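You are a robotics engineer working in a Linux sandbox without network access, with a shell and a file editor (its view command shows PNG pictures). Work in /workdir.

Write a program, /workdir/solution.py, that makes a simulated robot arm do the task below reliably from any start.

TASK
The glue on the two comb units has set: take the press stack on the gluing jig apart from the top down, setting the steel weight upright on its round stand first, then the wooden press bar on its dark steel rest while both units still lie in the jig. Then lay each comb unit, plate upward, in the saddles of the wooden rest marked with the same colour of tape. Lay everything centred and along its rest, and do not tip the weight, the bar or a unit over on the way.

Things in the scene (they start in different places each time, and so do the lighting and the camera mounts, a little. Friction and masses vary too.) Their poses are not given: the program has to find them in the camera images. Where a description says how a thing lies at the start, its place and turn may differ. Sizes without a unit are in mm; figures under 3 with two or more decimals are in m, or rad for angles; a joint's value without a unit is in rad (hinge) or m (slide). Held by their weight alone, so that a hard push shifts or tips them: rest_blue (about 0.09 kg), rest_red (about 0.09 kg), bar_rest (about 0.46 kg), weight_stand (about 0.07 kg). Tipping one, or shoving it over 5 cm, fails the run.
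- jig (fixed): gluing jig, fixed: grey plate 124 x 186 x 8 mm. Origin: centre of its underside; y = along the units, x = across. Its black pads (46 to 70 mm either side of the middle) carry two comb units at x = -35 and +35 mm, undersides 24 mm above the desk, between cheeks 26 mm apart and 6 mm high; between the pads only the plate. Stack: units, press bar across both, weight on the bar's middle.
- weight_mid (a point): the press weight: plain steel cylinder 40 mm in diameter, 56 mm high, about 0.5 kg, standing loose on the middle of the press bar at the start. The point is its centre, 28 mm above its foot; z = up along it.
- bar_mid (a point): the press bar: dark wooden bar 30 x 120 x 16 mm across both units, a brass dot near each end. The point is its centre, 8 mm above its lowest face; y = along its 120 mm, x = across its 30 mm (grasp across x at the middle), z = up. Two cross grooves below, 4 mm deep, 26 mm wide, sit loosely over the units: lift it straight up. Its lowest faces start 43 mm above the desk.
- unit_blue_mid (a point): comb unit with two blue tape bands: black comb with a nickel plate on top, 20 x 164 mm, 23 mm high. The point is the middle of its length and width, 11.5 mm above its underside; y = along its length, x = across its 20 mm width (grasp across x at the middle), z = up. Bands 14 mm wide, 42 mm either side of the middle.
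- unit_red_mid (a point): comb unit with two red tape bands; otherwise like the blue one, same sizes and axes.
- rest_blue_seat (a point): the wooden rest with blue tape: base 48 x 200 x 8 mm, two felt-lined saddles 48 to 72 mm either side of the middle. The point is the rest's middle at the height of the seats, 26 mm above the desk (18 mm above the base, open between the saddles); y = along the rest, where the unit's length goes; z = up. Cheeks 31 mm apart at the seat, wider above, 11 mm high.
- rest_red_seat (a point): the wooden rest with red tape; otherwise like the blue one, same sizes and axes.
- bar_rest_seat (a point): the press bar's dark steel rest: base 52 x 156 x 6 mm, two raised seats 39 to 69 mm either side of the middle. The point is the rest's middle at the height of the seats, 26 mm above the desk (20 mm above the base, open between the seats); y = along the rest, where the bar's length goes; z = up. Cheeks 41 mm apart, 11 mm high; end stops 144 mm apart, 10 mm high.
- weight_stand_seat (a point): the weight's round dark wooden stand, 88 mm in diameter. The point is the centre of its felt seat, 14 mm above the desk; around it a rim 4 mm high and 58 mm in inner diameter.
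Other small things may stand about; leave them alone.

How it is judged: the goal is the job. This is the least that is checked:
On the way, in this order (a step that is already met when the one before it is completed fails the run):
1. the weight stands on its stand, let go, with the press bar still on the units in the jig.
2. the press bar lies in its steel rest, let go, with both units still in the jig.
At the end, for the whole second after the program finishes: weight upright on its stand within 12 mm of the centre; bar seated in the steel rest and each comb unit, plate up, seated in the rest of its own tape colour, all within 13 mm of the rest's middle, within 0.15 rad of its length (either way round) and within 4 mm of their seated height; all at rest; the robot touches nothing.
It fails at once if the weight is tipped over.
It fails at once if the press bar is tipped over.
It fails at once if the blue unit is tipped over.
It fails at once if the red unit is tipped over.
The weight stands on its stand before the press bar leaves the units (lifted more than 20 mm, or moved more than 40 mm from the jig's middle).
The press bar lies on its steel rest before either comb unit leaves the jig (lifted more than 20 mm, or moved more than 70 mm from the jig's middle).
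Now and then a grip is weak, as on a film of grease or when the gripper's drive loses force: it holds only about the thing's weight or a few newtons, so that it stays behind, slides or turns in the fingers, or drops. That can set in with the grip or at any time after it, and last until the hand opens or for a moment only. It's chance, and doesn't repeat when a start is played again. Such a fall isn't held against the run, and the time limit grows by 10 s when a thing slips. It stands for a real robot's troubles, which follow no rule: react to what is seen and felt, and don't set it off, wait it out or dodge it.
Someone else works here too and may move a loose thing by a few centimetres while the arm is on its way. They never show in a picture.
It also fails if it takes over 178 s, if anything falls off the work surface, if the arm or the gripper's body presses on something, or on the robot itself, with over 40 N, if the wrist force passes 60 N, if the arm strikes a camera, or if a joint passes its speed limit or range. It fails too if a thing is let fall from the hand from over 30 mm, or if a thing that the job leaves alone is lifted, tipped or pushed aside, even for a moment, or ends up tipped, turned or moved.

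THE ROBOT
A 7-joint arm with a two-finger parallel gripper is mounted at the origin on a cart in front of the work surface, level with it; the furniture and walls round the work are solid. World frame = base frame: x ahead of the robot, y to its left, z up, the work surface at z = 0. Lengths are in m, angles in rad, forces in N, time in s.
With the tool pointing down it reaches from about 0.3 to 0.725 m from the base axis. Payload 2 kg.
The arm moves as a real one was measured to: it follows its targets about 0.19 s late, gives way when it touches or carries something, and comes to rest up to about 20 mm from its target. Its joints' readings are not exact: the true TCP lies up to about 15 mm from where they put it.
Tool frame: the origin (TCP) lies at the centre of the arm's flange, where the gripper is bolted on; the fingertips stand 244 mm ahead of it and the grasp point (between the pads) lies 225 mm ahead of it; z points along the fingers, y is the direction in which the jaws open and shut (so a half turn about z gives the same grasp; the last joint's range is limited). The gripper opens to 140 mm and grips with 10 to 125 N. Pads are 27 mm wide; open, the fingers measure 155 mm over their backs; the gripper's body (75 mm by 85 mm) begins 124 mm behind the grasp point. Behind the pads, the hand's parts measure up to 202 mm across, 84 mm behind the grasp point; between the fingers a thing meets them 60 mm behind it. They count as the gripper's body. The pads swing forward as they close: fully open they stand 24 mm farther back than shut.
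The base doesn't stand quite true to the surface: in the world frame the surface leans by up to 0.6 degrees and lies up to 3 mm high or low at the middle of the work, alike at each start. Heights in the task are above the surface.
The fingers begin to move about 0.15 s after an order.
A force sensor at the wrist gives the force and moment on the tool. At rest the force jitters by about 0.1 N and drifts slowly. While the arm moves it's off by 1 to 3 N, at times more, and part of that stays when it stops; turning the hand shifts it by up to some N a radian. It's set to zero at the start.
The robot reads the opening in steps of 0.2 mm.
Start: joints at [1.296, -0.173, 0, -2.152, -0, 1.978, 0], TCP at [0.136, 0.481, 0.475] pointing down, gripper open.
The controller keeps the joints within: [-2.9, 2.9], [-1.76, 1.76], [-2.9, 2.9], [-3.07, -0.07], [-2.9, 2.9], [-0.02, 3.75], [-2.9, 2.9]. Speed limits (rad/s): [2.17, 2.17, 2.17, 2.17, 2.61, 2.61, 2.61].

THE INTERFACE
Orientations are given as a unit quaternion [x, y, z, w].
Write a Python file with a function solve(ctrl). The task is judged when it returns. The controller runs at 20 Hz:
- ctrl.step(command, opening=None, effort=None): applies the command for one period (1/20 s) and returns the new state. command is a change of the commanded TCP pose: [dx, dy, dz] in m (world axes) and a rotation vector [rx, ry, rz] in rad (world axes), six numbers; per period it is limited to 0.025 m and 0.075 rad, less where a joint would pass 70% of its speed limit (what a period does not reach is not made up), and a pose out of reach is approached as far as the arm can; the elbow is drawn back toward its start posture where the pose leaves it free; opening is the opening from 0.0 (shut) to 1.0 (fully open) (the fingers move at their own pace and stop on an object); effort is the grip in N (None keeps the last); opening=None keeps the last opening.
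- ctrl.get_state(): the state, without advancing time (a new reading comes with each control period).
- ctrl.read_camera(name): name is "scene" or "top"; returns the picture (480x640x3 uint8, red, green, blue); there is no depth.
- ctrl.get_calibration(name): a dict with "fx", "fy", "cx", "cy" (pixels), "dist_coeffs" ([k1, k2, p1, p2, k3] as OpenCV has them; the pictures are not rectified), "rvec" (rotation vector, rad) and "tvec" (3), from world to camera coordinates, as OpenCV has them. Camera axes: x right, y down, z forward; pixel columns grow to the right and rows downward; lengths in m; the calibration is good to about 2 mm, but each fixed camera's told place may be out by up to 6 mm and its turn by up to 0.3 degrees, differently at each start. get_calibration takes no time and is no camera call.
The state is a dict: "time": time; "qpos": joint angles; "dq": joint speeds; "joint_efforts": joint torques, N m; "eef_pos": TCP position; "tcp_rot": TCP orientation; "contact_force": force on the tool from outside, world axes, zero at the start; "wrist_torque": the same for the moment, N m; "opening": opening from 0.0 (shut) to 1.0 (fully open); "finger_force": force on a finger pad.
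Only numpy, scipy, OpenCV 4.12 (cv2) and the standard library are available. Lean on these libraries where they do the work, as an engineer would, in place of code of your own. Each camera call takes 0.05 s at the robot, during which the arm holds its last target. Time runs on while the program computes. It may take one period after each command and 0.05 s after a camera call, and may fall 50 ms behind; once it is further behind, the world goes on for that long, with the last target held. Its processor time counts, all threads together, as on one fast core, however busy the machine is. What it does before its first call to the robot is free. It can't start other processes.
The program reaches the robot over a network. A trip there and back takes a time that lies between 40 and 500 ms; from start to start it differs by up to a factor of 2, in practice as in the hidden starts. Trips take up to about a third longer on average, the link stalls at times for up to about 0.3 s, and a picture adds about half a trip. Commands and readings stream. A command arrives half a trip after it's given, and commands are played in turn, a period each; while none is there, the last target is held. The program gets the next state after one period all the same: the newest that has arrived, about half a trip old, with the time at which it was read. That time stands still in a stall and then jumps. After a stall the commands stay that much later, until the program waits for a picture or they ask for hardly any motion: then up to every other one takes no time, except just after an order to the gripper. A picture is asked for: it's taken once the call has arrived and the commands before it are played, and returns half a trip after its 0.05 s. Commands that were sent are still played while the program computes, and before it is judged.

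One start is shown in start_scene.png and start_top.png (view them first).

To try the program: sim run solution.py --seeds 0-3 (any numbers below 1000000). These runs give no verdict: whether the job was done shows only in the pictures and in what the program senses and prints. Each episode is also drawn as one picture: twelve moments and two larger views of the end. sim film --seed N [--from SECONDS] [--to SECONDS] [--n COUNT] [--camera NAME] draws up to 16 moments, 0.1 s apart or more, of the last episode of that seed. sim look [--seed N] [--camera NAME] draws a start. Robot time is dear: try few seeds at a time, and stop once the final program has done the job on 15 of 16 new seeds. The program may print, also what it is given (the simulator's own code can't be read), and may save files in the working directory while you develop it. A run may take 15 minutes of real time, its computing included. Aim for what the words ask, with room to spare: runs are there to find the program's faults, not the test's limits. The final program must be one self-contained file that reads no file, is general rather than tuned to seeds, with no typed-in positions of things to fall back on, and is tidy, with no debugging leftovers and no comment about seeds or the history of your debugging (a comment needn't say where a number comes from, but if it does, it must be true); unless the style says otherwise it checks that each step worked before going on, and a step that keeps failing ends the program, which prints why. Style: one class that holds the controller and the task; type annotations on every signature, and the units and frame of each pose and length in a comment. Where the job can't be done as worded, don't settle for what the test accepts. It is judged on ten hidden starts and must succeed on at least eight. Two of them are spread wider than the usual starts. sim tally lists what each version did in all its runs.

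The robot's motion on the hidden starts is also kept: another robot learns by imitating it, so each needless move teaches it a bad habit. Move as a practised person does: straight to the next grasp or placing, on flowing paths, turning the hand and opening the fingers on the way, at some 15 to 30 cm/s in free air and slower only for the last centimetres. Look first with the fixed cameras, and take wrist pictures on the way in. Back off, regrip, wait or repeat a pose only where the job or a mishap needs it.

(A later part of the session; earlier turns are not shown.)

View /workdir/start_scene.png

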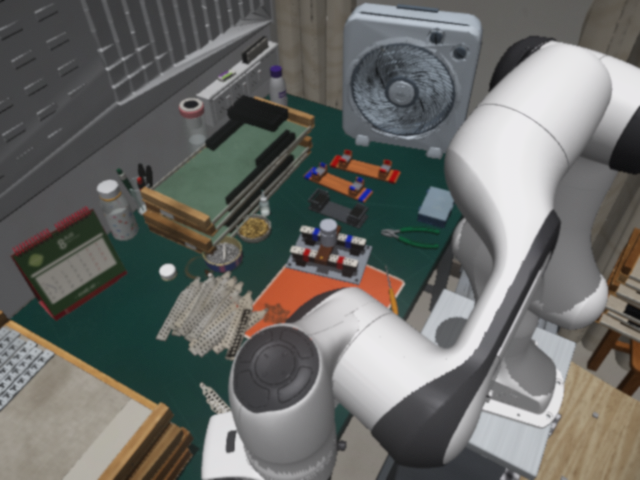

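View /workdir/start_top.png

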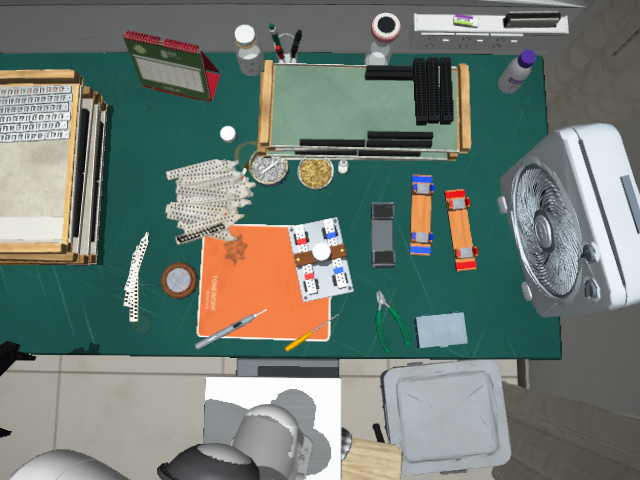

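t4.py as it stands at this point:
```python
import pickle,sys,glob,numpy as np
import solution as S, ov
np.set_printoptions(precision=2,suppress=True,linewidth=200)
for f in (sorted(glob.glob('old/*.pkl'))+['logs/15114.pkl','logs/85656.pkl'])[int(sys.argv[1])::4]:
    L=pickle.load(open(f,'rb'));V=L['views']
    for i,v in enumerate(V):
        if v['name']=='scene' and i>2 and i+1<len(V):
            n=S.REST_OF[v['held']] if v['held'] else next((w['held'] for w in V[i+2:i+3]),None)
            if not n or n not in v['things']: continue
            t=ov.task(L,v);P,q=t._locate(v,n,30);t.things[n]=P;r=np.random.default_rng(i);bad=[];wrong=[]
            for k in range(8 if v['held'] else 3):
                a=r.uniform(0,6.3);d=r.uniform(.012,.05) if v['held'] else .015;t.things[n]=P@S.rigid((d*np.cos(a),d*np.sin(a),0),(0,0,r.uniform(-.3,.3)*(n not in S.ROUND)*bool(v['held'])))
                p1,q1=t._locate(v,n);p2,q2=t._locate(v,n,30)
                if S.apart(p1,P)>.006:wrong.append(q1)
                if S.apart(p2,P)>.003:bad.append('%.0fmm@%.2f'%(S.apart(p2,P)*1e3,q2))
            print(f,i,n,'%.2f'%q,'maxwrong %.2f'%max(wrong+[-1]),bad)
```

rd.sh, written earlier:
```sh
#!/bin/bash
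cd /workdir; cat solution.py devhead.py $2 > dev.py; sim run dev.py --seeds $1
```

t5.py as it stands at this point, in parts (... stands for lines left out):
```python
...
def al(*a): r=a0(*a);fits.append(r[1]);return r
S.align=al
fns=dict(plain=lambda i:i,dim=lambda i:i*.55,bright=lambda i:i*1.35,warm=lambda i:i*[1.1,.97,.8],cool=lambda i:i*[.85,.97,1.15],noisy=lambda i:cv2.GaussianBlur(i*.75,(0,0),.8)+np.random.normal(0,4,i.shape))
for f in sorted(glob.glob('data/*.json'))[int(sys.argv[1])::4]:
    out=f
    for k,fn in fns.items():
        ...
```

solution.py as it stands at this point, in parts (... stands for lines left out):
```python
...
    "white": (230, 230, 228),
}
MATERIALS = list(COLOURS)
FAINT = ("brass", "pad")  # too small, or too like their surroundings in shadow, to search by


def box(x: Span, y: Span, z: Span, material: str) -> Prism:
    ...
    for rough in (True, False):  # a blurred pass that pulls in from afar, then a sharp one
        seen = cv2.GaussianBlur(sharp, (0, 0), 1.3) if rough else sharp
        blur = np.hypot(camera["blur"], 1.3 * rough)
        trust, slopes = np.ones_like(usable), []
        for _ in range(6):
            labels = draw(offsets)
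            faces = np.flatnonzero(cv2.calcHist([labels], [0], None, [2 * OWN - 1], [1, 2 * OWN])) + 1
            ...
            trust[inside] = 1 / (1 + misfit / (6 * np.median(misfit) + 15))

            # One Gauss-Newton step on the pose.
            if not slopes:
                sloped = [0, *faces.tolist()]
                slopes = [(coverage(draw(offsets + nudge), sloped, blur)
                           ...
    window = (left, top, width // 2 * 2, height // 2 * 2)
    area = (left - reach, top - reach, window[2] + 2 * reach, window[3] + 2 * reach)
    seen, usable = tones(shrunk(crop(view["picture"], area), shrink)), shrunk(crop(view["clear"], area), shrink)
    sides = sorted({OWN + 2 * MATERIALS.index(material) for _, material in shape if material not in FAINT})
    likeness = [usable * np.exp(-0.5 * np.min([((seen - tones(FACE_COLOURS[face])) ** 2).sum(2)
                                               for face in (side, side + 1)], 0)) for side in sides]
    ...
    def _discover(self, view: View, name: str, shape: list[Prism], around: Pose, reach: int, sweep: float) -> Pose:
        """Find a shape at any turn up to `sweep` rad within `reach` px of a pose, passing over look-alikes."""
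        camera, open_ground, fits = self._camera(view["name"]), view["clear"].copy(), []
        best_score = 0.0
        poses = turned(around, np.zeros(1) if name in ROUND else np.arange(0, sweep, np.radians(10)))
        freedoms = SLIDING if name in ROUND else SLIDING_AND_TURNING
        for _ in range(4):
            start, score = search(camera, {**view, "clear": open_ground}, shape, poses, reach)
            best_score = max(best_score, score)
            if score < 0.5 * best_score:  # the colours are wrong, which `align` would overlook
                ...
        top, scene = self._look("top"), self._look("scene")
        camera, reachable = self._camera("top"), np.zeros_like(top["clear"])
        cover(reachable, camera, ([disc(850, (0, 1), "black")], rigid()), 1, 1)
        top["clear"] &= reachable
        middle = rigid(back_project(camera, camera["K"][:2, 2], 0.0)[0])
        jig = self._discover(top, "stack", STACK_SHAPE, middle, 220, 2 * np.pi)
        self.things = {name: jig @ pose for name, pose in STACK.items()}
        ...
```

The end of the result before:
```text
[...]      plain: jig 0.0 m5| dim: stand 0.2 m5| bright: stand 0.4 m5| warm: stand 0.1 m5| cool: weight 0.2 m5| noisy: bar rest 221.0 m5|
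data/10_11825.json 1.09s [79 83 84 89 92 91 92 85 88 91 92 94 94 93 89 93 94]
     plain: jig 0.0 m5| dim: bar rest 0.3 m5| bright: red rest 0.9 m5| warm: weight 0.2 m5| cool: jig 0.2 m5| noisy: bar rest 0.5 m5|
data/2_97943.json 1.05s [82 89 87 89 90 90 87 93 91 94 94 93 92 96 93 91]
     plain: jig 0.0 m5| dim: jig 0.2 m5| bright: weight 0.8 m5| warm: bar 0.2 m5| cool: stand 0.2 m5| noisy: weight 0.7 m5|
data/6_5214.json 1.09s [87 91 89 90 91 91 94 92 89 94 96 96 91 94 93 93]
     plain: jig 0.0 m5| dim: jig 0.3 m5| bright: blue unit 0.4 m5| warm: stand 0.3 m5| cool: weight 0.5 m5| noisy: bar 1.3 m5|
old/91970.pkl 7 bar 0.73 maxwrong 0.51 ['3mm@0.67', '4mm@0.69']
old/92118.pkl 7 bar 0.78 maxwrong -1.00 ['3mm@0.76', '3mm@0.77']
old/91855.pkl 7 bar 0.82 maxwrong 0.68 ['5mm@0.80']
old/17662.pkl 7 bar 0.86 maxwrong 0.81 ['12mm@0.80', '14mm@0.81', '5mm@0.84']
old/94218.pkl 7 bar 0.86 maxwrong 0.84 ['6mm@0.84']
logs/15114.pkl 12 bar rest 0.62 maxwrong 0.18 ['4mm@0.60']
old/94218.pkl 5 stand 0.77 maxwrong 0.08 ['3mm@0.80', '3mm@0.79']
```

```bash
cd /workdir; python3 - <<'E'
s=open('solution.py').read()
def rep(a,b,n=1):
    global s
    assert s.count(a)>=1,a
    s=s.replace(a,b)
rep('''FAINT = ("brass", "pad")  # too small, or too like their surroundings in shadow, to search by
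''','''FAINT = {"top": ("brass",), "scene": ("brass", "pad")}  # too small or too dim in each camera to search by
''')
rep('''    sides = sorted({OWN + 2 * MATERIALS.index(material) for _, material in shape if material not in FAINT})''','''    materials = {material for _, material in shape} - set(FAINT[view["name"]])
    sides = sorted(OWN + 2 * MATERIALS.index(material) for material in materials)''')
rep('''        trust, slopes = np.ones_like(usable), []
        for _ in range(6):''','''        trust = np.ones_like(usable)
        for iteration in range(9 if rough else 6):''')
rep("            if not slopes:","            if iteration % 3 == 0:")
open('solution.py','w').write(s)
E
export OMP_NUM_THREADS=1 OPENBLAS_NUM_THREADS=1; for i in 0 1 2 3; do python3 t5.py $i > o$i.txt & done; wait; cat o?.txt | cut -c1-150;for i in 0 1 2 3; do python3 t4.py $i > o$i.txt & done; wait; cat o?.txt | sort -k3,4 | grep -v "\[\]"
```

```text
data/0_80846.json 1.27s [67 64 62 89 89 89 87 87 95 88 90 95 91 91 92 97 94 93]
     plain: jig 0.0 m5| dim: weight 0.2 m5| bright: weight 0.8 m5| warm: bar 0.3 m5| cool: weight 0.4 m5| noisy: weight 1.2 m5|
data/10_12005.json 1.12s [78 84 83 89 91 91 91 94 89 92 94 97 97 92 97 93 63]
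     plain: jig 0.0 m5| dim: jig 0.4 m5| bright: stand 0.3 m5| warm: bar 0.3 m5| cool: bar 0.2 m5| noisy: bar 0.5 m4|
data/2_97958.json 1.13s [78 76 77 88 88 93 92 91 94 85 91 94 97 97 93 89 90 94]
     plain: jig 0.0 m5| dim: stand 0.3 m5| bright: red rest 0.3 m5| warm: weight 0.3 m5| cool: bar 0.1 m5| noisy: bar 0.7 m5|
data/6_5227.json 1.15s [83 92 88 92 92 90 87 91 90 93 95 96 92 95 93 91]
     plain: jig 0.0 m5| dim: jig 0.2 m5| bright: weight 0.5 m5| warm: blue unit 0.4 m5| cool: stand 0.5 m4| noisy: bar 0.4 m5|
data/0_80848.json 1.22s [71 56 55 91 90 87 89 88 87 85 92 96 94 94 91 95 93 94]
     plain: jig 0.0 m5| dim: weight 0.4 m5| bright: weight 0.5 m5| warm: jig 0.3 m5| cool: weight 0.6 m5| noisy: bar rest 397.6 m5|
data/2_97700.json 1.13s [78 86 81 88 89 80 94 90 87 90 95 95 88 94 93 69]
     plain: jig 0.0 m5| dim: red rest 0.1 m5| bright: weight 0.4 m5| warm: red rest 0.1 m5| cool: bar 0.2 m5| noisy: bar 2.0 m5|
data/6_3356.json 1.00s [80 94 94 92 92 92 92 94 91 93 94 97 97 92 96 89 91]
     plain: jig 0.0 m5| dim: jig 0.2 m5| bright: weight 0.4 m5| warm: stand 0.2 m5| cool: weight 0.4 m5| noisy: weight 0.4 m5|
data/8_9351.json 1.09s [67 68 63 83 83 90 90 81 88 89 89 94 97 91 94 94]
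     plain: jig 0.0 m4| dim: stand 0.4 m4| bright: red rest 0.3 m4| warm: bar 0.2 m4| cool: weight 0.2 m4| noisy: weight 0.7 m3|
data/10_11424.json 1.27s [73 82 81 89 89 90 88 87 90 84 92 93 93 93 86 94 92 68]
     plain: jig 0.0 m5| dim: bar 0.3 m5| bright: bar 0.4 m5| warm: jig 0.4 m5| cool: jig 0.2 m5| noisy: stand 0.6 m5|
data/2_97871.json 1.14s [72 68 68 88 88 91 92 92 93 90 88 93 96 96 92 64 94]
     plain: jig 0.0 m4| dim: jig 0.5 m4| bright: blue rest 0.8 m4| warm: blue rest 0.3 m4| cool: jig 0.4 m4| noisy: weight 1.6 m3|
data/6_4341.json 1.02s [86 96 91 91 93 93 94 91 90 95 97 97 94 96 90 93]
     plain: jig 0.0 m5| dim: stand 0.1 m5| bright: stand 0.5 m5| warm: weight 0.1 m5| cool: weight 0.2 m5| noisy: bar rest 0.2 m5|
data/10_11825.json 1.20s [79 83 82 89 92 91 92 85 89 91 92 94 94 93 88 93 94]
     plain: jig 0.0 m5| dim: bar rest 0.2 m5| bright: jig 0.7 m5| warm: weight 0.2 m5| cool: weight 0.2 m5| noisy: bar rest 0.5 m5|
data/2_97943.json 1.10s [82 87 87 89 90 90 87 93 91 94 94 93 91 96 93 91]
     plain: jig 0.0 m5| dim: jig 0.2 m5| bright: weight 0.6 m5| warm: red rest 0.2 m5| cool: stand 0.3 m5| noisy: weight 0.7 m5|
data/6_5214.json 1.01s [87 91 89 90 91 91 94 92 89 94 96 96 90 94 93 94]
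     plain: jig 0.0 m5| dim: jig 0.2 m5| bright: stand 0.3 m5| warm: bar 0.1 m5| cool: weight 0.4 m5| noisy: bar 1.5 m5|
old/91855.pkl 7 bar 0.82 maxwrong 0.67 ['3mm@0.82']
old/17662.pkl 7 bar 0.86 maxwrong -1.00 ['4mm@0.85', '3mm@0.86']
old/94218.pkl 7 bar 0.86 maxwrong -1.00 ['5mm@0.85']
```

```bash
cd /workdir; cat > t7.py <<'E'
import sys;sys.argv=['',99]
exec(open('t5.py').read().split("for f in sorted")[0])
for f in sorted(glob.glob('data/*.json')):
  o=''
  for k in ('plain','noisy','dim'):
    np.random.seed(1);t=S.PressStackTask(C(f,fns[k]));top=t._look('top');cam=t._camera('top');r=np.zeros_like(top['clear']);S.cover(r,cam,([S.disc(850,(0,1),'black')],S.rigid()),1,1);top['clear']&=r;g=top['clear'].copy()
    m=S.rigid(S.back_project(cam,cam['K'][:2,2],0.)[0]);sh=S.SHAPES['bar rest']
    for _ in range(3):
        p,sc=S.search(cam,dict(top,clear=g),sh,S.turned(m,np.radians(np.arange(0,180,10))),220);P,q=a0(cam,top,sh,p,S.SLIDING_AND_TURNING,[]);S.cover(g,cam,(sh,p),0,1);o+=' %.2f/%.2f(%.2f,%.2f)'%(sc,q,*P[:2,3])
    o+=' |'
  print(o)
E
OMP_NUM_THREADS=1 python3 t7.py
```

```text
 0.52/0.89(0.49,-0.46) 0.32/0.24(0.18,0.02) 0.23/0.17(0.71,-0.14) | 0.42/0.57(0.49,-0.46) 0.30/0.22(0.18,0.02) 0.25/0.13(0.71,-0.13) | 0.31/0.88(0.49,-0.46) 0.26/0.36(0.17,-0.08) 0.25/0.14(0.71,-0.13) |
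 0.49/0.86(0.47,-0.44) 0.34/0.27(0.17,0.02) 0.24/0.20(0.70,-0.27) | 0.38/0.54(0.47,-0.44) 0.32/0.12(0.17,-0.07) 0.26/-0.03(0.17,0.08) | 0.35/0.85(0.47,-0.44) 0.28/0.33(0.17,-0.07) 0.26/0.04(0.72,-0.30) |
 0.49/0.85(0.43,-0.47) 0.30/0.13(0.17,-0.08) 0.26/0.17(0.70,-0.26) | 0.31/0.52(0.43,-0.47) 0.30/0.22(0.17,-0.08) 0.26/0.14(0.70,-0.26) | 0.36/0.84(0.43,-0.47) 0.25/0.37(0.16,0.02) 0.23/0.25(0.42,-0.00) |
 0.54/0.89(0.45,-0.39) 0.28/0.22(0.71,-0.21) 0.25/0.25(0.18,0.01) | 0.42/0.59(0.45,-0.39) 0.30/0.25(0.18,0.01) 0.25/0.05(0.17,-0.13) | 0.39/0.89(0.45,-0.39) 0.26/0.16(0.47,-0.04) 0.27/-0.07(0.47,0.03) |
 0.53/0.90(0.57,-0.36) 0.24/0.33(0.18,0.01) 0.21/0.21(0.71,-0.24) | 0.43/0.50(0.57,-0.36) 0.23/0.10(0.71,-0.12) 0.24/0.18(0.71,-0.28) | 0.30/0.90(0.57,-0.36) 0.27/0.05(0.46,-0.08) 0.25/0.14(0.44,-0.01) |
 0.55/0.91(0.53,-0.23) 0.26/0.29(0.18,-0.03) 0.25/0.23(0.71,-0.19) | 0.42/0.55(0.53,-0.23) 0.27/0.29(0.18,-0.03) 0.25/0.15(0.71,-0.26) | 0.40/0.90(0.53,-0.23) 0.25/0.20(0.71,-0.26) 0.23/0.35(0.18,-0.07) |
 0.51/0.91(0.51,-0.32) 0.32/0.29(0.17,0.01) 0.28/0.20(0.70,-0.27) | 0.43/0.64(0.51,-0.32) 0.30/0.29(0.17,0.02) 0.26/0.26(0.17,-0.13) | 0.36/0.91(0.51,-0.32) 0.28/0.38(0.17,-0.09) 0.26/-0.02(0.54,-0.60) |
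 0.51/0.93(0.46,-0.20) 0.31/0.23(0.18,-0.08) 0.26/0.05(0.17,0.07) | 0.44/0.59(0.46,-0.20) 0.29/0.22(0.17,-0.08) 0.24/0.10(0.17,0.12) | 0.33/0.93(0.46,-0.20) 0.25/0.40(0.17,-0.08) 0.25/0.06(0.72,-0.31) |
 0.50/0.86(0.54,-0.43) 0.26/0.20(0.70,-0.26) 0.22/0.01(0.70,-0.09) | 0.43/0.58(0.54,-0.43) 0.27/0.16(0.70,-0.28) 0.26/0.08(0.70,-0.12) | 0.37/0.85(0.54,-0.43) 0.25/0.20(0.70,-0.26) 0.25/-0.04(0.56,-0.60) |
 0.53/0.91(0.50,-0.30) 0.27/0.20(0.71,-0.24) 0.26/0.35(0.18,-0.06) | 0.40/0.53(0.50,-0.30) 0.25/0.25(0.18,0.00) 0.23/-0.03(0.55,-0.60) | 0.30/0.91(0.50,-0.30) 0.27/0.03(0.43,-0.00) 0.28/0.18(0.43,-0.07) |
 0.57/0.92(0.52,-0.35) 0.33/0.24(0.18,-0.04) 0.28/0.20(0.71,-0.26) | 0.44/0.57(0.52,-0.35) 0.27/0.07(0.18,0.02) 0.27/0.09(0.71,-0.13) | 0.38/0.91(0.52,-0.35) 0.27/0.20(0.43,-0.06) 0.27/0.11(0.73,-0.30) |
 0.51/0.93(0.54,-0.32) 0.29/0.40(0.17,-0.02) 0.25/0.21(0.70,-0.26) | 0.44/0.63(0.54,-0.32) 0.31/0.34(0.17,-0.08) 0.27/0.24(0.17,0.07) | 0.33/0.93(0.54,-0.32) 0.25/0.36(0.17,0.03) 0.25/-0.17(0.54,-0.60) |
 0.56/0.91(0.48,-0.27) 0.29/0.19(0.71,-0.26) 0.28/0.41(0.18,0.02) | 0.43/0.55(0.48,-0.27) 0.29/0.32(0.18,0.02) 0.26/0.15(0.71,-0.23) | 0.40/0.91(0.48,-0.27) 0.26/0.42(0.18,0.02) 0.23/-0.00(0.55,-0.60) |
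 0.50/0.90(0.46,-0.20) 0.23/0.21(0.70,-0.26) 0.22/-0.02(0.73,-0.30) | 0.40/0.44(0.46,-0.20) 0.24/0.19(0.70,-0.25) 0.22/-0.07(0.71,-0.40) | 0.26/0.21(0.73,-0.30) 0.25/0.17(0.71,-0.14) 0.24/-0.01(0.54,-0.59) |
```

```bash
cd /workdir; python3 - <<'E'
s=open('solution.py').read()
def rep(a,b,n=1):
    global s
    assert s.count(a)>=1,a
    s=s.replace(a,b)
rep('''        top["clear"] &= reachable
''','''        cover(reachable, camera, ([disc(250, (0, 1), "black")], rigid()), 0, 1)
        top["clear"] &= reachable
''')
rep('''        best_score = 0.0
''','''        best_score = 0.0
        if name in SEAT:  # a rest cannot stand where something else does
            for other in self.things.keys() - {name, *REST_OF}:
                cover(open_ground, camera, (SHAPES[other], self.things[other]), 0, 1)
''')
rep("        for _ in range(4):\n            start, score","        for _ in range(6):\n            start, score")
open('solution.py','w').write(s)
E
sed -n '/^# -* task/,$p' solution.py; awk 'length>120{print FILENAME": "FNR": "length}' solution.py
```

```bash
cd /workdir; mkdir -p old2; mv logs/* old2/; ./rd.sh 20-27; export OMP_NUM_THREADS=1;  python3 meas.py; grep -h set_down logs/*.txt | awk '{$1="";print}' | sort
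```

```text
# ----------------------------------------------------------------------------------------------- task

SPEED, ACCELERATION, TURN_RATE = 0.30, 0.7, 1.2  # peaks: m/s, m/s^2, rad/s
CLEARANCE = 0.022  # m kept above whatever the hand passes over
CLUTTER = 0.022  # m, allowed for the flat things that lie about the desk
GRIP_FORCE = 40.0  # N
GOOD_FIT = 0.35  # share of the contrast that a drawing must explain to be believed
SURE_FIT = 0.6  # the same, for a drawing to overrule what was known
TRIES = 4


def travel_time(distance: float, angle: float = 0.0) -> float:
    """Time (s) for an eased move over a distance (m) and an angle (rad)."""
    return max(1.5 * distance / SPEED, np.sqrt(6 * distance / ACCELERATION), 1.5 * angle / TURN_RATE, np.sqrt(angle))


class PressStackTask:
    """The controller, what is known about the scene, and the steps of the job."""

    def __init__(self, ctrl: Any) -> None:
        self.ctrl = ctrl
        self.state: dict[str, Any] = ctrl.get_state()
        self.told = {name: self._told_camera(name) for name in CAMERAS}
        self.errors, self.covariance = EXPECTED_ERRORS.copy(), np.diag(ERROR_SPREAD ** 2)
        self.things: dict[str, Pose] = {}  # m, desk frame, as the top camera sees them
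        self.matched: set[str] = set()  # things already used to tie the cameras together
        self.adrift: set[str] = set()  # things whose height is only a guess
        self.slipped: set[str] = set()  # things that may have fallen, unless they are seen where they were
        self.nudged: set[str] = set()  # rests that may have been pushed a little
        self.hand_seen = False
        self.placed: list[str] = []
        self.checked: set[str] = set()  # placed things that have since been seen on their rests
        self.held: str | None = None
        self.in_hand = rigid()  # the held thing, m, hand frame

        flange = flange_at(self.state["qpos"])[0]
        self.sent = flange  # the flange as commanded, m, base frame
        self.steered = flange  # the same without the allowance for friction and load
        self.aim = flange @ HAND  # where the joint readings should put the hand, m, base frame
        self.trim = np.zeros(6)  # feedback correction to the aim: m and rad, base axes
        self.give = np.zeros(6)  # allowance for friction and load at the flange: m and rad, base axes
        self.heading = np.full(7, 0.5)  # each joint's way of moving, from 0 (backward) to 1 (forward)
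        self.history = deque([(self.aim, self.trim)] * 30, maxlen=30)
        self.picture_times: list[float] = []  # s that each picture took
        self.forces: deque[float] = deque([0.0], maxlen=6)  # latest upward wrist forces, N

    # ---- the job

    def run(self) -> None:
        """Move the four things in order, redoing whichever step is found not to have worked."""
        self._survey()
        rests = (self.things["blue rest"][:2, 3] + self.things["red rest"][:2, 3]) / 2
        units = sorted(("blue unit", "red unit"), key=lambda name: np.linalg.norm(self.things[name][:2, 3] - rests))
        order, failures = ["weight", "bar", *units], Counter()
        while due := [name for name in order if name not in self.placed]:
            name = due[0]
            if name in self.adrift and self._seated(self._hunt(name), name):
                self.adrift.discard(name)
                self.placed.append(name)
                self.checked.add(name)
                continue
            trouble = self._pick(name) or self._place(name)
            if not trouble and len(due) == 1:
                trouble = self._finish()
            if trouble:
                self._tell(trouble)
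                failures[name] += 1
                if failures[name] == TRIES:
                    raise RuntimeError(f"the step with the {name} keeps failing")

    def _tell(self, news: str) -> None:
        """Print a mishap."""
        print(f"At {self.state['time']:.1f} s {news}.")

    def _pick(self, name: str) -> str | None:
        """Grasp a thing; returns what went wrong, if anything."""
        width = 2 * SIZES[name][0]
        self._travel(self._grasp_pose(name), gap=width + (0.040 if name == "weight" else 0.030))
        if not self.hand_seen:
            self._calibrate_hand(self._look("top"))
        scene = self._look("scene")
        if not self.hand_seen:
            self._calibrate_hand(scene)
            self.hand_seen = True
        if not self._update(scene, name) and name not in self.adrift:  # else the top camera has just found it
            self.adrift.add(name)
            return f"the {name} is not where it was"
        self.adrift.discard(name)
        self.slipped.discard(name)

        if not self._reach_down(self._grasp_pose(name)):
            self.adrift.add(name)
            return f"the fingers met something on the way down to the {name}"
        top = self._work_jaws(0.0)
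        trouble = self._review(top) or self._review(scene)
        if not trouble and not width - PAD_GIVE < self._gap() < width + 0.003:
            self.adrift.add(name)
            trouble = f"the jaws closed to {1000 * self._gap():.0f} mm on the {name}"
        if trouble:
            self._work_jaws(width + 0.030)
            return trouble

        if self._in_sight(top, REST_OF[name]) > 0.9:  # head for where the rest is now
            pose, fit = self._locate(top, REST_OF[name], reach=25)
            if fit > SURE_FIT:
                self.things[REST_OF[name]] = pose

        # The jaws centre the thing and square it up; along the pads it stays where it was.
        offset = apply(np.linalg.inv(self._hand()), self.things.pop(name)[:3, 3])
        self.held, self.in_hand = name, rigid((0, offset[1], offset[2]))
        return None

    def _place(self, name: str) -> str | None:
        """Carry the held thing to its rest and set it down; returns what went wrong, if anything."""
        rest, grasp = REST_OF[name], self._hand()
        rise = SIZES[name][2] - GRIP_HEIGHT[name] + FINGERTIP + 0.006  # m, enough to clear it should it stay behind
        hunted = False
        for attempt in range(TRIES):
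            if not self._travel(self._seat_pose(name), rise=0.0 if attempt else rise, wary=not attempt):
                return self._give_up_grip(grasp)
            view = self._look("scene")
            if not self._holding():
                return self._give_up_grip(grasp)
            if name not in ROUND:  # the weight is mostly hidden, and hangs upright by itself
                self._check_hold(view, tolerance=0.004 if attempt else 0.010)
            if not self._update(view, rest) and not hunted:
                self._hunt(rest)
                hunted = True
                continue
            excess = self._set_down(self._seat_pose(name))
            if not self._holding():
                return self._give_up_grip(grasp)
            if excess < (0.035 if name in ROUND else 0.006):  # the weight may have slid down between the pads
                self._let_go(SEAT[rest])
                self.placed.append(name)
                return None
            self._tell(f"the {name} stopped {1000 * excess:.0f} mm above its seat")
            self.nudged.add(rest)
        self._travel(grasp)
        self._set_down(grasp)
        self._let_go((grasp @ self.in_hand)[2, 3])
        raise RuntimeError(f"the {name} will not seat in the {rest}")

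    def _let_go(self, height: float) -> None:
        """Stop pressing on the held thing, which lies at the given height (m), and open the jaws."""
        name, pose = self.held, self._hand() @ self.in_hand
        self.things[name], self.held = rigid((*pose[:2, 3], height), (0, 0, yaw_of(pose))), None
        self.aim[2, 3] = self._reported_hand()[2, 3]
        self._work_jaws(2 * SIZES[name][0] + 0.030)

    def _give_up_grip(self, grasp: Pose) -> str:
        """Deal with a grip, taken at `grasp` (m, desk frame), that is weak or lost; returns what happened."""
        name, origin = self.held, grasp @ self.in_hand
        self.slipped.add(name)
        if self._holding():
            self._reach_down(grasp, wait=self._trip() + ARM_LAG)
        if self._holding():
            self._let_go(origin[2, 3])
            return f"the grip on the {name} is weak"
        hand, self.held = self._hand(), None
        self.things[name] = rigid(origin[:3, 3], (0, 0, yaw_of(origin)))
        if np.linalg.norm(hand[:2, 3] - grasp[:2, 3]) > 0.04:
            self.things[name] = rigid((*hand[:2, 3], 0.02), (0, 0, yaw_of(hand)))
            self.adrift.add(name)
        return f"the {name} slipped out of the fingers"

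    def _finish(self) -> str | None:
        """Lift the hand clear and check the result; returns what is wrong, if anything."""
        self._travel(rigid((0, 0, 0.09)) @ self._goal())
        return self._review(self._look("scene"))

    def _grasp_pose(self, name: str) -> Pose:
        """The hand's pose (m, desk frame) for gripping a thing across its middle."""
        pose = self.things[name]
        height = max(pose[2, 3] + GRIP_HEIGHT[name], FINGERTIP + 0.005)
        yaw = yaw_of(self.things["bar" if name == "weight" else name])
        return self._handiest(rigid((*pose[:2, 3], height), (0, 0, yaw)), rigid())

    def _seat_pose(self, name: str) -> Pose:
        """The hand's pose (m, desk frame) that seats the held thing."""
        rest = self.things[REST_OF[name]]
        yaw = yaw_of(self._goal() if name in ROUND else rest)
        return self._handiest(rigid((*rest[:2, 3], SEAT[REST_OF[name]]), (0, 0, yaw)), np.linalg.inv(self.in_hand))

    def _handiest(self, pose: Pose, offset: Pose) -> Pose:
        """The hand pose `pose @ offset`, or the same with `pose` half turned if that suits the wrist better."""
        def cost(hand: Pose) -> float:
            turn = between(self._goal(), hand)[5]
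            swing = np.arctan2(hand[1, 3], hand[0, 3]) - np.arctan2(*self._hand()[1::-1, 3])
            wrist = self.state["qpos"][6] + swing - between(self._hand(), self._goal())[5] - turn
            return abs(turn) + 0.5 * abs(wrist) + 10 * (abs(wrist) > 2.5)
        return min((option @ offset for option in turned(pose, np.array([0, np.pi]))), key=cost)

    # ---- seeing

    def _told_camera(self, name: str) -> Camera:
        """A camera as the robot describes it (m, base frame)."""
        told = self.ctrl.get_calibration(name)
        return {"K": np.array([[told["fx"], 0, told["cx"]], [0, told["fy"], told["cy"]], [0, 0, 1.0]]),
                "dist": np.array(told["dist_coeffs"], float), "blur": BLUR[name],
                "pose": np.linalg.inv(rigid(told["tvec"], told["rvec"]))}

    def _camera(self, name: str, errors: Array | None = None) -> Camera:
        """A camera (m, desk frame) under the given errors, by default the estimated ones."""
        errors = self.errors if errors is None else errors
        told = self.told[name]
        return {**told, "pose": base_pose(errors) @ told["pose"] @ rigid(*np.split(errors[CAMERAS[name]], 2))}

    def _look(self, name: str) -> View:
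        """Take a picture and mark where the arm hides the desk."""
        before = self.ctrl.get_state()
        picture = np.ascontiguousarray(self.ctrl.read_camera(name))
        self.state = self.ctrl.get_state()
        self.picture_times.append(self.state["time"] - before["time"])
        self.history.extend([self.history[-1]] * round(self.picture_times[-1] / PERIOD))
        joints = self.state["qpos"]
        if self.picture_times[-1] > 2 * PERIOD:  # the picture is about half a trip older than the state
            motion = CubicHermiteSpline(*([state[key] for state in (before, self.state)] for key in ("time", "qpos", "dq")))
            joints = motion(max(before["time"], self.state["time"] - self._trip() / 2 - PERIOD / 2))
        camera, frames = self._camera(name), true_frames(self.errors, joints)

        clear = np.ones(picture.shape[:2], np.uint8)
        centres = np.array([apply(frames[link], centre) for link, centre, _ in ARM_BALLS])
        depths = (centres - camera["pose"][:3, 3]) @ camera["pose"][:3, 2]
        radii = camera["K"][0, 0] * np.array([radius for *_, radius in ARM_BALLS]) / np.maximum(depths, 0.1)
        rims = np.int32(project(camera, centres)[:, None] + radii[:, None, None] * disc(1000, (0, 0), "")[0][0, :, :2])
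        for pair in zip(rims, rims[1:]):
            cv2.fillConvexPoly(clear, cv2.convexHull(np.concatenate(pair)), 0)
        fingers, hand = finger_shape(self._gap()), frames[6] @ FLANGE @ HAND
        cover(clear, camera, (fingers, hand), 0, 2)
        view = {"name": name, "picture": picture, "joints": joints, "clear": clear, "clear of hand": clear.copy()}
        if self.held:
            cover(clear, camera, (SHAPES[self.held], hand @ self.in_hand), 0, 3)
        return view

    def _bodies(self, without: str | None = None) -> list[Body]:
        """Every thing that is not in the hand, but for the named one."""
        return [(SHAPES[name], pose) for name, pose in self.things.items() if name != without]

    def _in_sight(self, view: View, name: str) -> float:
        """The share of a thing that the arm leaves in view."""
        outline = np.zeros_like(view["clear"])
        cover(outline, self._camera(view["name"]), (SHAPES[name], self.things[name]), 1, 1)
        return float((outline & view["clear"]).sum() / max(outline.sum(), 1))

    def _locate(self, view: View, name: str, reach: int = 0, twist: float = 0.4) -> tuple[Pose, float]:
        """A thing's pose and fit; if in doubt it is looked for up to `reach` px and `twist` rad away."""
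        camera, shape, known = self._camera(view["name"]), SHAPES[name], self.things[name]
        freedoms, others = SLIDING if name in ROUND else SLIDING_AND_TURNING, self._bodies(name)
        pose, fit = align(camera, view, shape, known, freedoms, others)
        if reach and (fit < 0.75 or apart(pose, known) > 0.004):
            angles = np.zeros(1) if name in ROUND else np.arange(-twist, twist + 0.01, 0.133)
            start, _ = search(camera, view, shape, turned(known, angles), reach)
            other, other_fit = align(camera, view, shape, start, freedoms, others)
            if other_fit > fit + 0.03:
                return other, other_fit
        return pose, fit

    def _discover(self, view: View, name: str, shape: list[Prism], around: Pose, reach: int, sweep: float) -> Pose:
        """Find a shape at any turn up to `sweep` rad within `reach` px of a pose, passing over look-alikes."""
        camera, open_ground, fits = self._camera(view["name"]), view["clear"].copy(), []
        best_score = 0.0
        if name in SEAT:  # a rest cannot stand where something else does
            for other in self.things.keys() - {name, *REST_OF}:
                cover(open_ground, camera, (SHAPES[other], self.things[other]), 0, 1)
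        poses = turned(around, np.zeros(1) if name in ROUND else np.arange(0, sweep, np.radians(10)))
        freedoms = SLIDING if name in ROUND else SLIDING_AND_TURNING
< truncated lines 268-341 >
...s by more than `tolerance` (m)."""
        name, camera, hand = self.held, self._camera("scene"), true_hand(self.errors, view["joints"])
        shape, others, view = SHAPES[name], self._bodies(), {**view, "clear": view["clear of hand"]}
        pose, fit = align(camera, view, shape, hand @ self.in_hand, SLIPPING, others)
        if fit < SURE_FIT or apart(pose, hand @ self.in_hand) > tolerance:
            for swing in (-0.4, -0.2, 0.0, 0.2, 0.4):
                start = hand @ rigid((0, 0, -0.008), (swing, 0, 0)) @ self.in_hand
                other, other_fit = align(camera, view, shape, start, SLIPPING, others)
                if other_fit > fit + 0.03:
                    pose, fit = other, other_fit
        if fit > SURE_FIT and apart(pose, hand @ self.in_hand) > tolerance:
            self._tell(f"the {name} has shifted in the fingers")
            self.in_hand = np.linalg.inv(hand) @ pose

    def _seated(self, view: View, name: str) -> bool:
        """Whether a picture shows a thing centred on its rest and along it."""
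        rest, camera, known = REST_OF[name], self._camera("top"), self.things[name]
        if np.linalg.norm(known[:2, 3] - self.things[rest][:2, 3]) > 0.05:
            return False
        self.things[name] = reseen(name, known, camera, camera, SEAT[rest])
        pose, fit = self._locate(view, name, reach=20)
        self.things[name] = pose if fit > GOOD_FIT else known
        rest_pose, rest_fit = self._locate(view, rest, reach=20)
        if rest_fit > GOOD_FIT:
            self.things[rest] = rest_pose
        across, along, _ = apply(np.linalg.inv(self.things[rest]), pose[:3, 3])
        skew = abs(np.sin(yaw_of(pose) - yaw_of(self.things[rest])))
        square = name in ROUND or (abs(across) < 0.007 and skew < 0.11)
        return fit > GOOD_FIT and square and np.hypot(across, along) < 0.010

    def _review(self, view: View) -> str | None:
        """Check what was put down and is now in sight; returns what is not seated, which is then due again."""
        for name in self.placed:
            if name not in self.checked and min(self._in_sight(view, part) for part in (name, REST_OF[name])) > 0.6:
                if not self._seated(view, name):
                    self.placed.remove(name)
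                    self.adrift.add(name)
                    return f"the {name} does not look seated on the {REST_OF[name]}"
                self.checked.add(name)
        return None

    # ---- calibrating

    def _learn(self, residual: Callable[[Array], Array], sigma: float) -> None:
        """Kalman update with a measurement, given as its misfit (px) under given errors; outliers are dropped."""
        misfit, slope = residual(self.errors), approx_fprime(self.errors, residual, 1e-5)
        spread = slope @ self.covariance @ slope.T + sigma ** 2 * np.eye(len(misfit))
        if misfit @ np.linalg.solve(spread, misfit) > 25:
            return
        gain, before = np.linalg.solve(spread, slope @ self.covariance).T, self._camera("top")
        self.errors = self.errors - gain @ misfit
        self.covariance = self.covariance - gain @ slope @ self.covariance
        after = self._camera("top")
        self.things = {name: reseen(name, pose, before, after, pose[2, 3]) for name, pose in self.things.items()}

    def _match(self, name: str, pose: Pose, fit: float) -> None:
        """Learn, once for each thing, from the pose in which the scene camera sees it."""
        if fit < SURE_FIT or name in self.matched:
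            return
        self.matched.add(name)
        top, known = self._camera("top"), self.things[name]
        seen = project(self._camera("scene"), marks_of(name, pose))

        def residual(errors: Array) -> Array:
            marks = marks_of(name, reseen(name, known, top, self._camera("top", errors), known[2, 3]))
            misses = project(self._camera("scene", errors), marks) - seen
            return misses.mean(0) if name in ROUND else misses.ravel()
        self._learn(residual, 0.35)

    def _calibrate_hand(self, view: View) -> None:
        """Learn from where the wrist cap and, in the scene picture, the open fingers are seen."""
        name, joints = view["name"], view["joints"]
        everywhere = {**view, "clear": np.ones_like(view["clear"])}
        parts = [(true_cap, CAP_SHAPE, everywhere, [], 0.5)]
        if name == "scene":
            parts.append((true_hand, finger_shape(self._gap()), everywhere, self._bodies(), 0.6))
        for pose_of, shape, part_view, others, sigma in parts:
            camera, pose = self._camera(name), pose_of(self.errors, joints)
            if pose_of is true_hand:  # only the ends of the fingers are modelled closely
                part_view = {**view, "clear": np.zeros_like(view["clear"])}
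                cover(part_view["clear"], camera, (shape[0:2] + shape[3:5], pose), 1, 6)
            sideways = np.c_[camera["pose"][:3, :2].T @ pose[:3, :3] / 1000, np.zeros((2, 3))]
            fitted, fit = align(camera, part_view, shape, pose, sideways, others)
            if apart(fitted, pose) > 0.004:
                fitted, fit = align(camera, part_view, shape, fitted, sideways, others)
            if fit > GOOD_FIT:
                seen = project(camera, fitted[:3, 3])[0]
                self._learn(lambda errors: project(self._camera(name, errors),
                                                   pose_of(errors, joints)[:3, 3])[0] - seen, sigma)

    # ---- moving

    def _hand(self) -> Pose:
        """Where the hand is (m, desk frame)."""
        return true_hand(self.errors, self.state["qpos"])

    def _reported_hand(self) -> Pose:
        """Where the joint readings put the hand (m, base frame)."""
        return link_frames(self.state["qpos"])[6] @ FLANGE @ HAND

    def _goal(self) -> Pose:
        """Where the hand is being sent (m, desk frame)."""
        return self._hand() @ np.linalg.inv(self._reported_hand()) @ self.aim

    def _trip(self) -> float:
        """The time (s) there and back over the network; a picture takes one and a half trips and a period."""
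        return (float(np.median(self.picture_times)) - PERIOD) / 1.5

    def _gap(self) -> float:
        """The distance between the pads (m)."""
        return STROKE * self.state["opening"]

    def _holding(self) -> bool:
        """Whether the held thing still keeps the jaws apart."""
        return self._gap() > 2 * SIZES[self.held][0] - PAD_GIVE

    def _step(self, goal: Pose, gap: float | None = None, trim: bool = True) -> None:
        """Steer the hand toward a pose (m, desk frame) for one period, and the jaws toward a gap (m)."""
        joints, reported = self.state["qpos"], self._reported_hand()
        self.aim = reported @ np.linalg.inv(self._hand()) @ goal
        if trim:  # along axes that have come to rest, take out what error the pending trim will not
            lag = int(np.clip(round((self._trip() + ARM_LAG) / PERIOD) + 1, 5, 20))
            aimed, trimmed = self.history[-lag]
            moved = between(self.history[-lag - 4][0], self.history[-lag + 2][0])
            moving = np.abs(moved) / np.repeat([0.0015, 0.01], 3) + np.linalg.norm(moved[:2]) / 0.01
            error = between(reported, aimed) - (self.trim - trimmed)
            limit = np.repeat([0.02, 0.06], 3)
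            self.trim = np.clip(self.trim + np.repeat([0.2, 0.1], 3) * error / (1 + moving ** 4), -limit, limit)
        self.history.append((self.aim, self.trim))

        # The arm is springy, so lead it by as much as friction and the load will hold it back.
        steered = moved_by(self.aim, self.trim) @ np.linalg.inv(HAND)
        flange, jacobian = flange_at(joints)
        _, jacobian = flange_at(joints + np.linalg.pinv(jacobian) @ between(flange, steered))
        elbow = np.linalg.svd(jacobian)[2][-1]
        motion = (np.linalg.pinv(jacobian) @ between(self.steered, steered)
                  - 0.7 * PERIOD * joints[2] * elbow[2] * elbow)  # the controller draws joint 3 back to zero
        self.heading = np.clip(self.heading + motion / 0.004, 0.05, 0.95)
        torque = FRICTION[0] + self.heading * (FRICTION[1] - FRICTION[0]) + LOAD.get(self.held, 0.0) * jacobian[2]
        give = jacobian @ np.linalg.solve(JOINT_SPRINGS + jacobian.T @ FLANGE_SPRINGS @ jacobian, torque)
        self.steered, self.give = steered, self.give + 0.5 * (give - self.give)

        command = between(self.sent, moved_by(steered, self.give))
        command /= max(1.0, np.linalg.norm(command[:3]) / 0.022, np.linalg.norm(command[3:]) / 0.07)
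        self.sent = moved_by(self.sent, command)
        self.state = self.ctrl.step(command, None if gap is None else gap / STROKE, GRIP_FORCE)
        self.forces.append(self.state["contact_force"][2])

    def _tallest(self, points: Array, radius: float, without: str | None = None) -> Array:
        """Height (m) of the tallest thing within `radius` (m) of each point (m, desk frame), seen from above."""
        heights = np.zeros(len(points))
        for name, pose in self.things.items():
            if name != without:
                low, high = BOUNDS[name][:, 0], BOUNDS[name][:, 1]
                spots = apply(np.linalg.inv(pose), points)[:, None, :2]
                near = np.linalg.norm(spots - np.clip(spots, low[:, :2], high[:, :2]), axis=2) < radius
                heights = np.maximum(heights, (near * (pose[2, 3] + high[:, 2])).max(1))
        return heights

    def _travel(self, goal: Pose, gap: float | None = None, rise: float = 0.0, wary: bool = False) -> bool:
        """Move in one arc to just above a hand pose (m, desk frame); False if the held thing is lost.

        The hand first rises by at least `rise` (m), and the jaws go to `gap` (m) once it is up. If `wary`,
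        a weak grip also ends the move, as long as the hand is still over the place it started from.
        """
        start = self._goal()
        change = between(start, goal)
        hang, radius = FINGERTIP, 0.06  # m: how far the hand and its load reach down and sideways
        if self.held:
            hang = max(hang, -corners_of((SHAPES[self.held], self.in_hand))[:, 2].min())
            radius = max(0.04, SIZES[self.held][1] + 0.01)
        across = travel_time(np.linalg.norm(change[:2]), np.linalg.norm(change[3:]))
        across *= 1.25 if self.held == "weight" else 1.0  # it would topple if it slipped out at full speed
        moments = np.linspace(0, across, 30)
        route = start[:3, 3] + ease(moments, 0, across)[:, None] * change[:3]
        floor = np.maximum(self._tallest(route, radius), CLUTTER) + CLEARANCE + hang
        peak = max(floor.max(), start[2, 3] + rise, goal[2, 3])
        end = max(floor[-1], goal[2, 3])

        # Rise, set off when nearly up, and sink step by step as the things in the way are passed.
        up = travel_time(peak - start[2, 3])
        set_off = 0.65 * up
        levels = np.r_[peak, np.maximum(np.maximum.accumulate(floor[::-1])[::-1], end)]
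        sinks = []  # depth (m), start (s) and duration (s)
        for moment, depth in zip(set_off + moments, -np.diff(levels)):
            if depth > 0:
                moment = max(up, moment)  # a load is brought low at once, so that it cannot fall far
                sinks.append((depth, moment, max(travel_time(depth), 0 if self.held else set_off + across - moment)))
        duration = max([up, set_off + across] + [moment + length for _, moment, length in sinks])
        times = PERIOD * np.arange(1, np.ceil(duration / PERIOD) + 1)
        heights = (peak - start[2, 3]) * ease(times, 0, up) - sum(depth * ease(times, *span) for depth, *span in sinks)
        for time, share, height in zip(times, ease(times, set_off, across), heights):
            self._step(moved_by(start, np.r_[share * change[:2], height, share * change[3:]]), gap if time > up else None)
            weak = wary and share * np.linalg.norm(change[:2]) < 0.015 and self.state["finger_force"] < 0.25 * GRIP_FORCE
            if self.held and (weak or not self._holding()):
                return False
        return True

    def _descent(self, goal: Pose) -> list[Pose]:
        """Hand poses (m, desk frame), a period apart, that line up over a pose and go gently down to it."""
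        start = self._goal()
        change = between(start, goal)
        across = max(travel_time(np.linalg.norm(change[:2]), np.linalg.norm(change[3:])), 0.2)
        down = 2.0 * travel_time(abs(change[2]))
        sink_at = max(0.0, across - 0.3 * down)
        times = PERIOD * np.arange(1, np.ceil((sink_at + down) / PERIOD) + 1)
        return [moved_by(start, change * np.r_[share, share, sunk, share, share, share])
                for share, sunk in zip(ease(times, 0, across), ease(times, sink_at, down))]

    def _push(self, baseline: float) -> float:
        """The upward force (N) on the hand, beyond `baseline`, that the last two readings agree on."""
        return min(self.forces[-1], self.forces[-2]) - baseline

    def _reach_down(self, goal: Pose, wait: float = 0.1) -> bool:
        """Lower the hand to a pose (m, desk frame) and give it `wait` s to arrive; False if stopped short."""
        baseline = self.state["contact_force"][2]
        for pose in self._descent(goal) + [goal] * round(wait / PERIOD):
            self._step(pose)
            if self._push(baseline) > 6.0 + LOAD.get(self.held, 0.0) or (self.held and not self._holding()):
                return False
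        return True

    def _set_down(self, goal: Pose) -> float:
        """Lower the held thing until it is borne; returns how far (m) the hand then is above the goal."""
        baseline = self.state["contact_force"][2]
        poses = self._descent(rigid((0, 0, -0.002)) @ goal)
        poses += [rigid((0, 0, -0.002 - depth)) @ goal for depth in np.arange(0.0008, 0.014, 0.0008)]
        for pose in poses:
            self._step(pose, trim=self._hand()[2, 3] > goal[2, 3] + 0.008)
            excess = self._hand()[2, 3] - goal[2, 3]
            if not self._holding() or self._push(baseline) > (1.8 if excess < 0.005 else 5.0) + 0.3 * LOAD[self.held]:
                break
        return excess

    def _work_jaws(self, gap: float) -> View:
        """Send the jaws to a gap (m); returns the top picture taken while they move."""
        for _ in range(3):
            self._step(self._goal(), gap, trim=False)
        view = self._look("top")
        for _ in range(8):
            if self._gap() > gap - 0.004 if gap else self.state["finger_force"] > 0.5 * GRIP_FORCE:
                break
            self._step(self._goal(), trim=False)
        self._calibrate_hand(view)
        return view


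def solve(ctrl: Any) -> None:
    """Do the job, or say why it cannot be done."""
    try:
        PressStackTask(ctrl).run()
        print("Done: the weight, the bar and both units are on their rests.")
    except RuntimeError as reason:
        print(f"Stopped: {reason}")
solution.py: 691: 124
solution.py: 1006: 122
solution.py: 1007: 121
```

```text
seed 20: ran (47.1 s, 1.74 s of it while the program computed)
  peaks (forces smoothed over 0.04 s; joint_speed as a share of its limit): {'wrist_N': 6.63, 'joint_speed': 0.33}; upsets: ['weight_stand was moved 26 mm at 3.1 s']
  printed:
    At 36.9 s the grip on the red unit is weak.
    Done: the weight, the bar and both units are on their rests.
    log 11718
seed 21: ran (43.17 s, 1.79 s of it while the program computed)
  peaks (forces smoothed over 0.04 s; joint_speed as a share of its limit): {'wrist_N': 13.47, 'joint_speed': 0.37}
  printed:
    Done: the weight, the bar and both units are on their rests.
    log 17213
seed 22: ran (46.94 s, 1.78 s of it while the program computed)
  peaks (forces smoothed over 0.04 s; joint_speed as a share of its limit): {'wrist_N': 13.79, 'joint_speed': 0.36}
  printed:
    Done: the weight, the bar and both units are on their rests.
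    log 02147
seed 23: ran (56.74 s, 1.82 s of it while the program computed)
  peaks (forces smoothed over 0.04 s; joint_speed as a share of its limit): {'wrist_N': 8.1, 'joint_speed': 0.34}; upsets: ['weight_stand was moved 27 mm at 3.3 s']
  printed:
    At 39.5 s the grip on the blue unit is weak.
    At 45.3 s the grip on the blue unit is weak.
    Done: the weight, the bar and both units are on their rests.
    log 32494
seed 24: ran (45.38 s, 1.88 s of it while the program computed)
  peaks (forces smoothed over 0.04 s; joint_speed as a share of its limit): {'wrist_N': 9.73, 'joint_speed': 0.3}; upsets: ['weight_stand was moved 35 mm at 3.6 s']
  printed:
    Done: the weight, the bar and both units are on their rests.
    log 80588
seed 25: ran (50.68 s, 1.78 s of it while the program computed)
  peaks (forces smoothed over 0.04 s; joint_speed as a share of its limit): {'wrist_N': 9.3, 'joint_speed': 0.37}
  printed:
    At 27.2 s the grip on the red unit is weak.
    At 34.4 s the red unit stopped 23 mm above its seat.
    Done: the weight, the bar and both units are on their rests.
    log 23443
seed 26: ran (43.98 s, 1.84 s of it while the program computed)
  peaks (forces smoothed over 0.04 s; joint_speed as a share of its limit): {'wrist_N': 8.58, 'joint_speed': 0.34}
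  printed:
    Done: the weight, the bar and both units are on their rests.
    log 98150
seed 27: ran (42.17 s, 1.59 s of it while the program computed)
  peaks (forces smoothed over 0.04 s; joint_speed as a share of its limit): {'wrist_N': 8.75, 'joint_speed': 0.34}; upsets: ['weight_stand was moved 32 mm at 2.7 s']
  printed:
    Done: the weight, the bar and both units are on their rests.
    log 28177
seed 20 drawn, picture: /workdir/pics/film_38_20.png
seed 21 drawn, picture: /workdir/pics/film_38_21.png
seed 22 drawn, picture: /workdir/pics/film_38_22.png
seed 23 drawn, picture: /workdir/pics/film_38_23.png
seed 24 drawn, picture: /workdir/pics/film_38_24.png
seed 25 drawn, picture: /workdir/pics/film_38_25.png
seed 26 drawn, picture: /workdir/pics/film_38_26.png
seed 27 drawn, picture: /workdir/pics/film_38_27.png
8 run
logs/02147.pkl weight fit 0.94 0.94 off [3.  0.5] yaw 74
logs/02147.pkl bar fit 0.95 0.95 off [ 0.8 -0.4] yaw -8
logs/02147.pkl blue unit fit 0.91 0.86 off [3.5 6.1] yaw 2
logs/11718.pkl weight fit 0.94 0.94 off [ 0.1 -0.2] yaw 19
logs/11718.pkl bar fit 0.91 0.90 off [ 0.2 -0.8] yaw -3
logs/11718.pkl blue unit fit 0.92 0.89 off [ 1.8 -0.2] yaw 4
logs/17213.pkl weight fit 0.93 0.89 off [1.7 0.8] yaw -28
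logs/17213.pkl bar fit 0.94 0.81 off [-0.3  1.4] yaw 1
logs/17213.pkl blue unit fit 0.90 0.79 off [3.6 5.7] yaw 4
logs/23443.pkl weight fit 0.94 0.90 off [ 1.3 -0.6] yaw -126
logs/23443.pkl bar fit 0.96 0.83 off [-0.9  1. ] yaw 6
logs/23443.pkl red unit fit 0.89 0.91 off [1.8 5.9] yaw 1
logs/28177.pkl weight fit 0.94 0.89 off [ 1.3 -0.4] yaw -87
logs/28177.pkl bar fit 0.94 0.89 off [-0.1 -1. ] yaw -3
logs/28177.pkl blue unit fit 0.95 0.92 off [1.  0.1] yaw 2
logs/32494.pkl weight fit 0.94 0.88 off [ 3.1 -1.6] yaw -198
logs/32494.pkl bar fit 0.96 0.93 off [-0.5  0.4] yaw -1
logs/32494.pkl red unit fit 0.92 0.90 off [0.7 1. ] yaw 10
logs/80588.pkl weight fit 0.94 0.86 off [3.3 2.3] yaw 3
logs/80588.pkl bar fit 0.95 0.94 off [1.5 0. ] yaw 2
logs/80588.pkl red unit fit 0.92 0.92 off [ 1.1 -0.1] yaw 10
logs/98150.pkl weight fit 0.90 0.91 off [ 2.9 -0.9] yaw 100
logs/98150.pkl bar fit 0.95 0.90 off [-1.3  0.9] yaw -4
logs/98150.pkl blue unit fit 0.92 0.87 off [ 0.8 -0. ] yaw 8
 set_down bar err [ 0.2 -0. -1.1 2.2 -0.1 -0.8]
 set_down bar err [ 0.2 -0.1 -0.8 1. -0.1 -0. ]
 set_down bar err [ 0.2 -0.5 -0.6 0.2 0.3 -0.5]
 set_down bar err [ 0.3 -0.5 -0.7 -0.2 -0.3 -0.3]
 set_down bar err [ 0.4 -0.1 -0.5 2.1 -0.7 -1. ]
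 set_down bar err [ 0.5 0.1 -0.3 2.7 -1.6 -0.9]
 set_down bar err [ 1. 0. 1.9 3.3 -2.5 -1.9]
 set_down bar err [-0.2 -0.2 -0.8 2.3 0.9 -0.8]
 set_down blue unit err [ 0.2 -0.3 -0.1 1. 0.9 1.1]
 set_down blue unit err [ 0.2 0.2 0.1 1.8 0.2 -0.2]
 set_down blue unit err [ 0.3 -1.5 0. 1.7 -0.4 2.6]
 set_down blue unit err [ 0.5 0.8 -0.3 -2.3 1.3 3.1]
 set_down blue unit err [ 0.6 1.9 -0.1 1.4 1.2 1.1]
 set_down blue unit err [ 1. 0.2 0.1 -0.5 0.5 4.2]
 set_down blue unit err [ 2.1 7.6 4.3 6. 0.4 14.3]
 set_down blue unit err [ 3.1 8. -0.1 5.6 1.2 15.8]
 set_down red unit err [ 0.1 0.1 -0.1 1.4 1.1 -0.3]
 set_down red unit err [ 0.3 -0.1 0. 3.7 -1.5 2.9]
 set_down red unit err [ 0.3 -0.2 0. 3.6 -1. 2.2]
 set_down red unit err [ 0.6 -0.3 0.2 1.8 0.5 -0.7]
 set_down red unit err [ 0.7 0.9 0. 2.1 -1. 0. ]
 set_down red unit err [ 0.8 0.8 -0. 2.1 0.7 -0. ]
 set_down red unit err [ 1.4 -1.1 0.1 2.3 -1.2 0. ]
 set_down red unit err [ 7.5 0.5 23.1 -8.1 -11.3 15. ]
 set_down red unit err [1. 5.6 0.1 2.1 3.2 1.2]
 set_down weight err [ 0.4 0.8 -0.3 2.2 -0.4 -1.5]
 set_down weight err [ 0.7 0.2 -0.7 1. -1.7 -1.1]
 set_down weight err [ 0.8 0.1 -0.8 1.2 -0.6 -1.6]
 set_down weight err [ 0.8 0.4 -0.5 1.6 -1.8 -1.1]
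 set_down weight err [ 0.8 0.4 -0.8 1.5 -0.8 -1.1]
 set_down weight err [ 1. 0. -0.6 0.8 -0.6 -1. ]
 set_down weight err [ 1.5 -0.3 -1.1 -2. -1.8 -0. ]
 set_down weight err [ 1.5 0.5 3.7 2.6 -4.3 -1.7]
```

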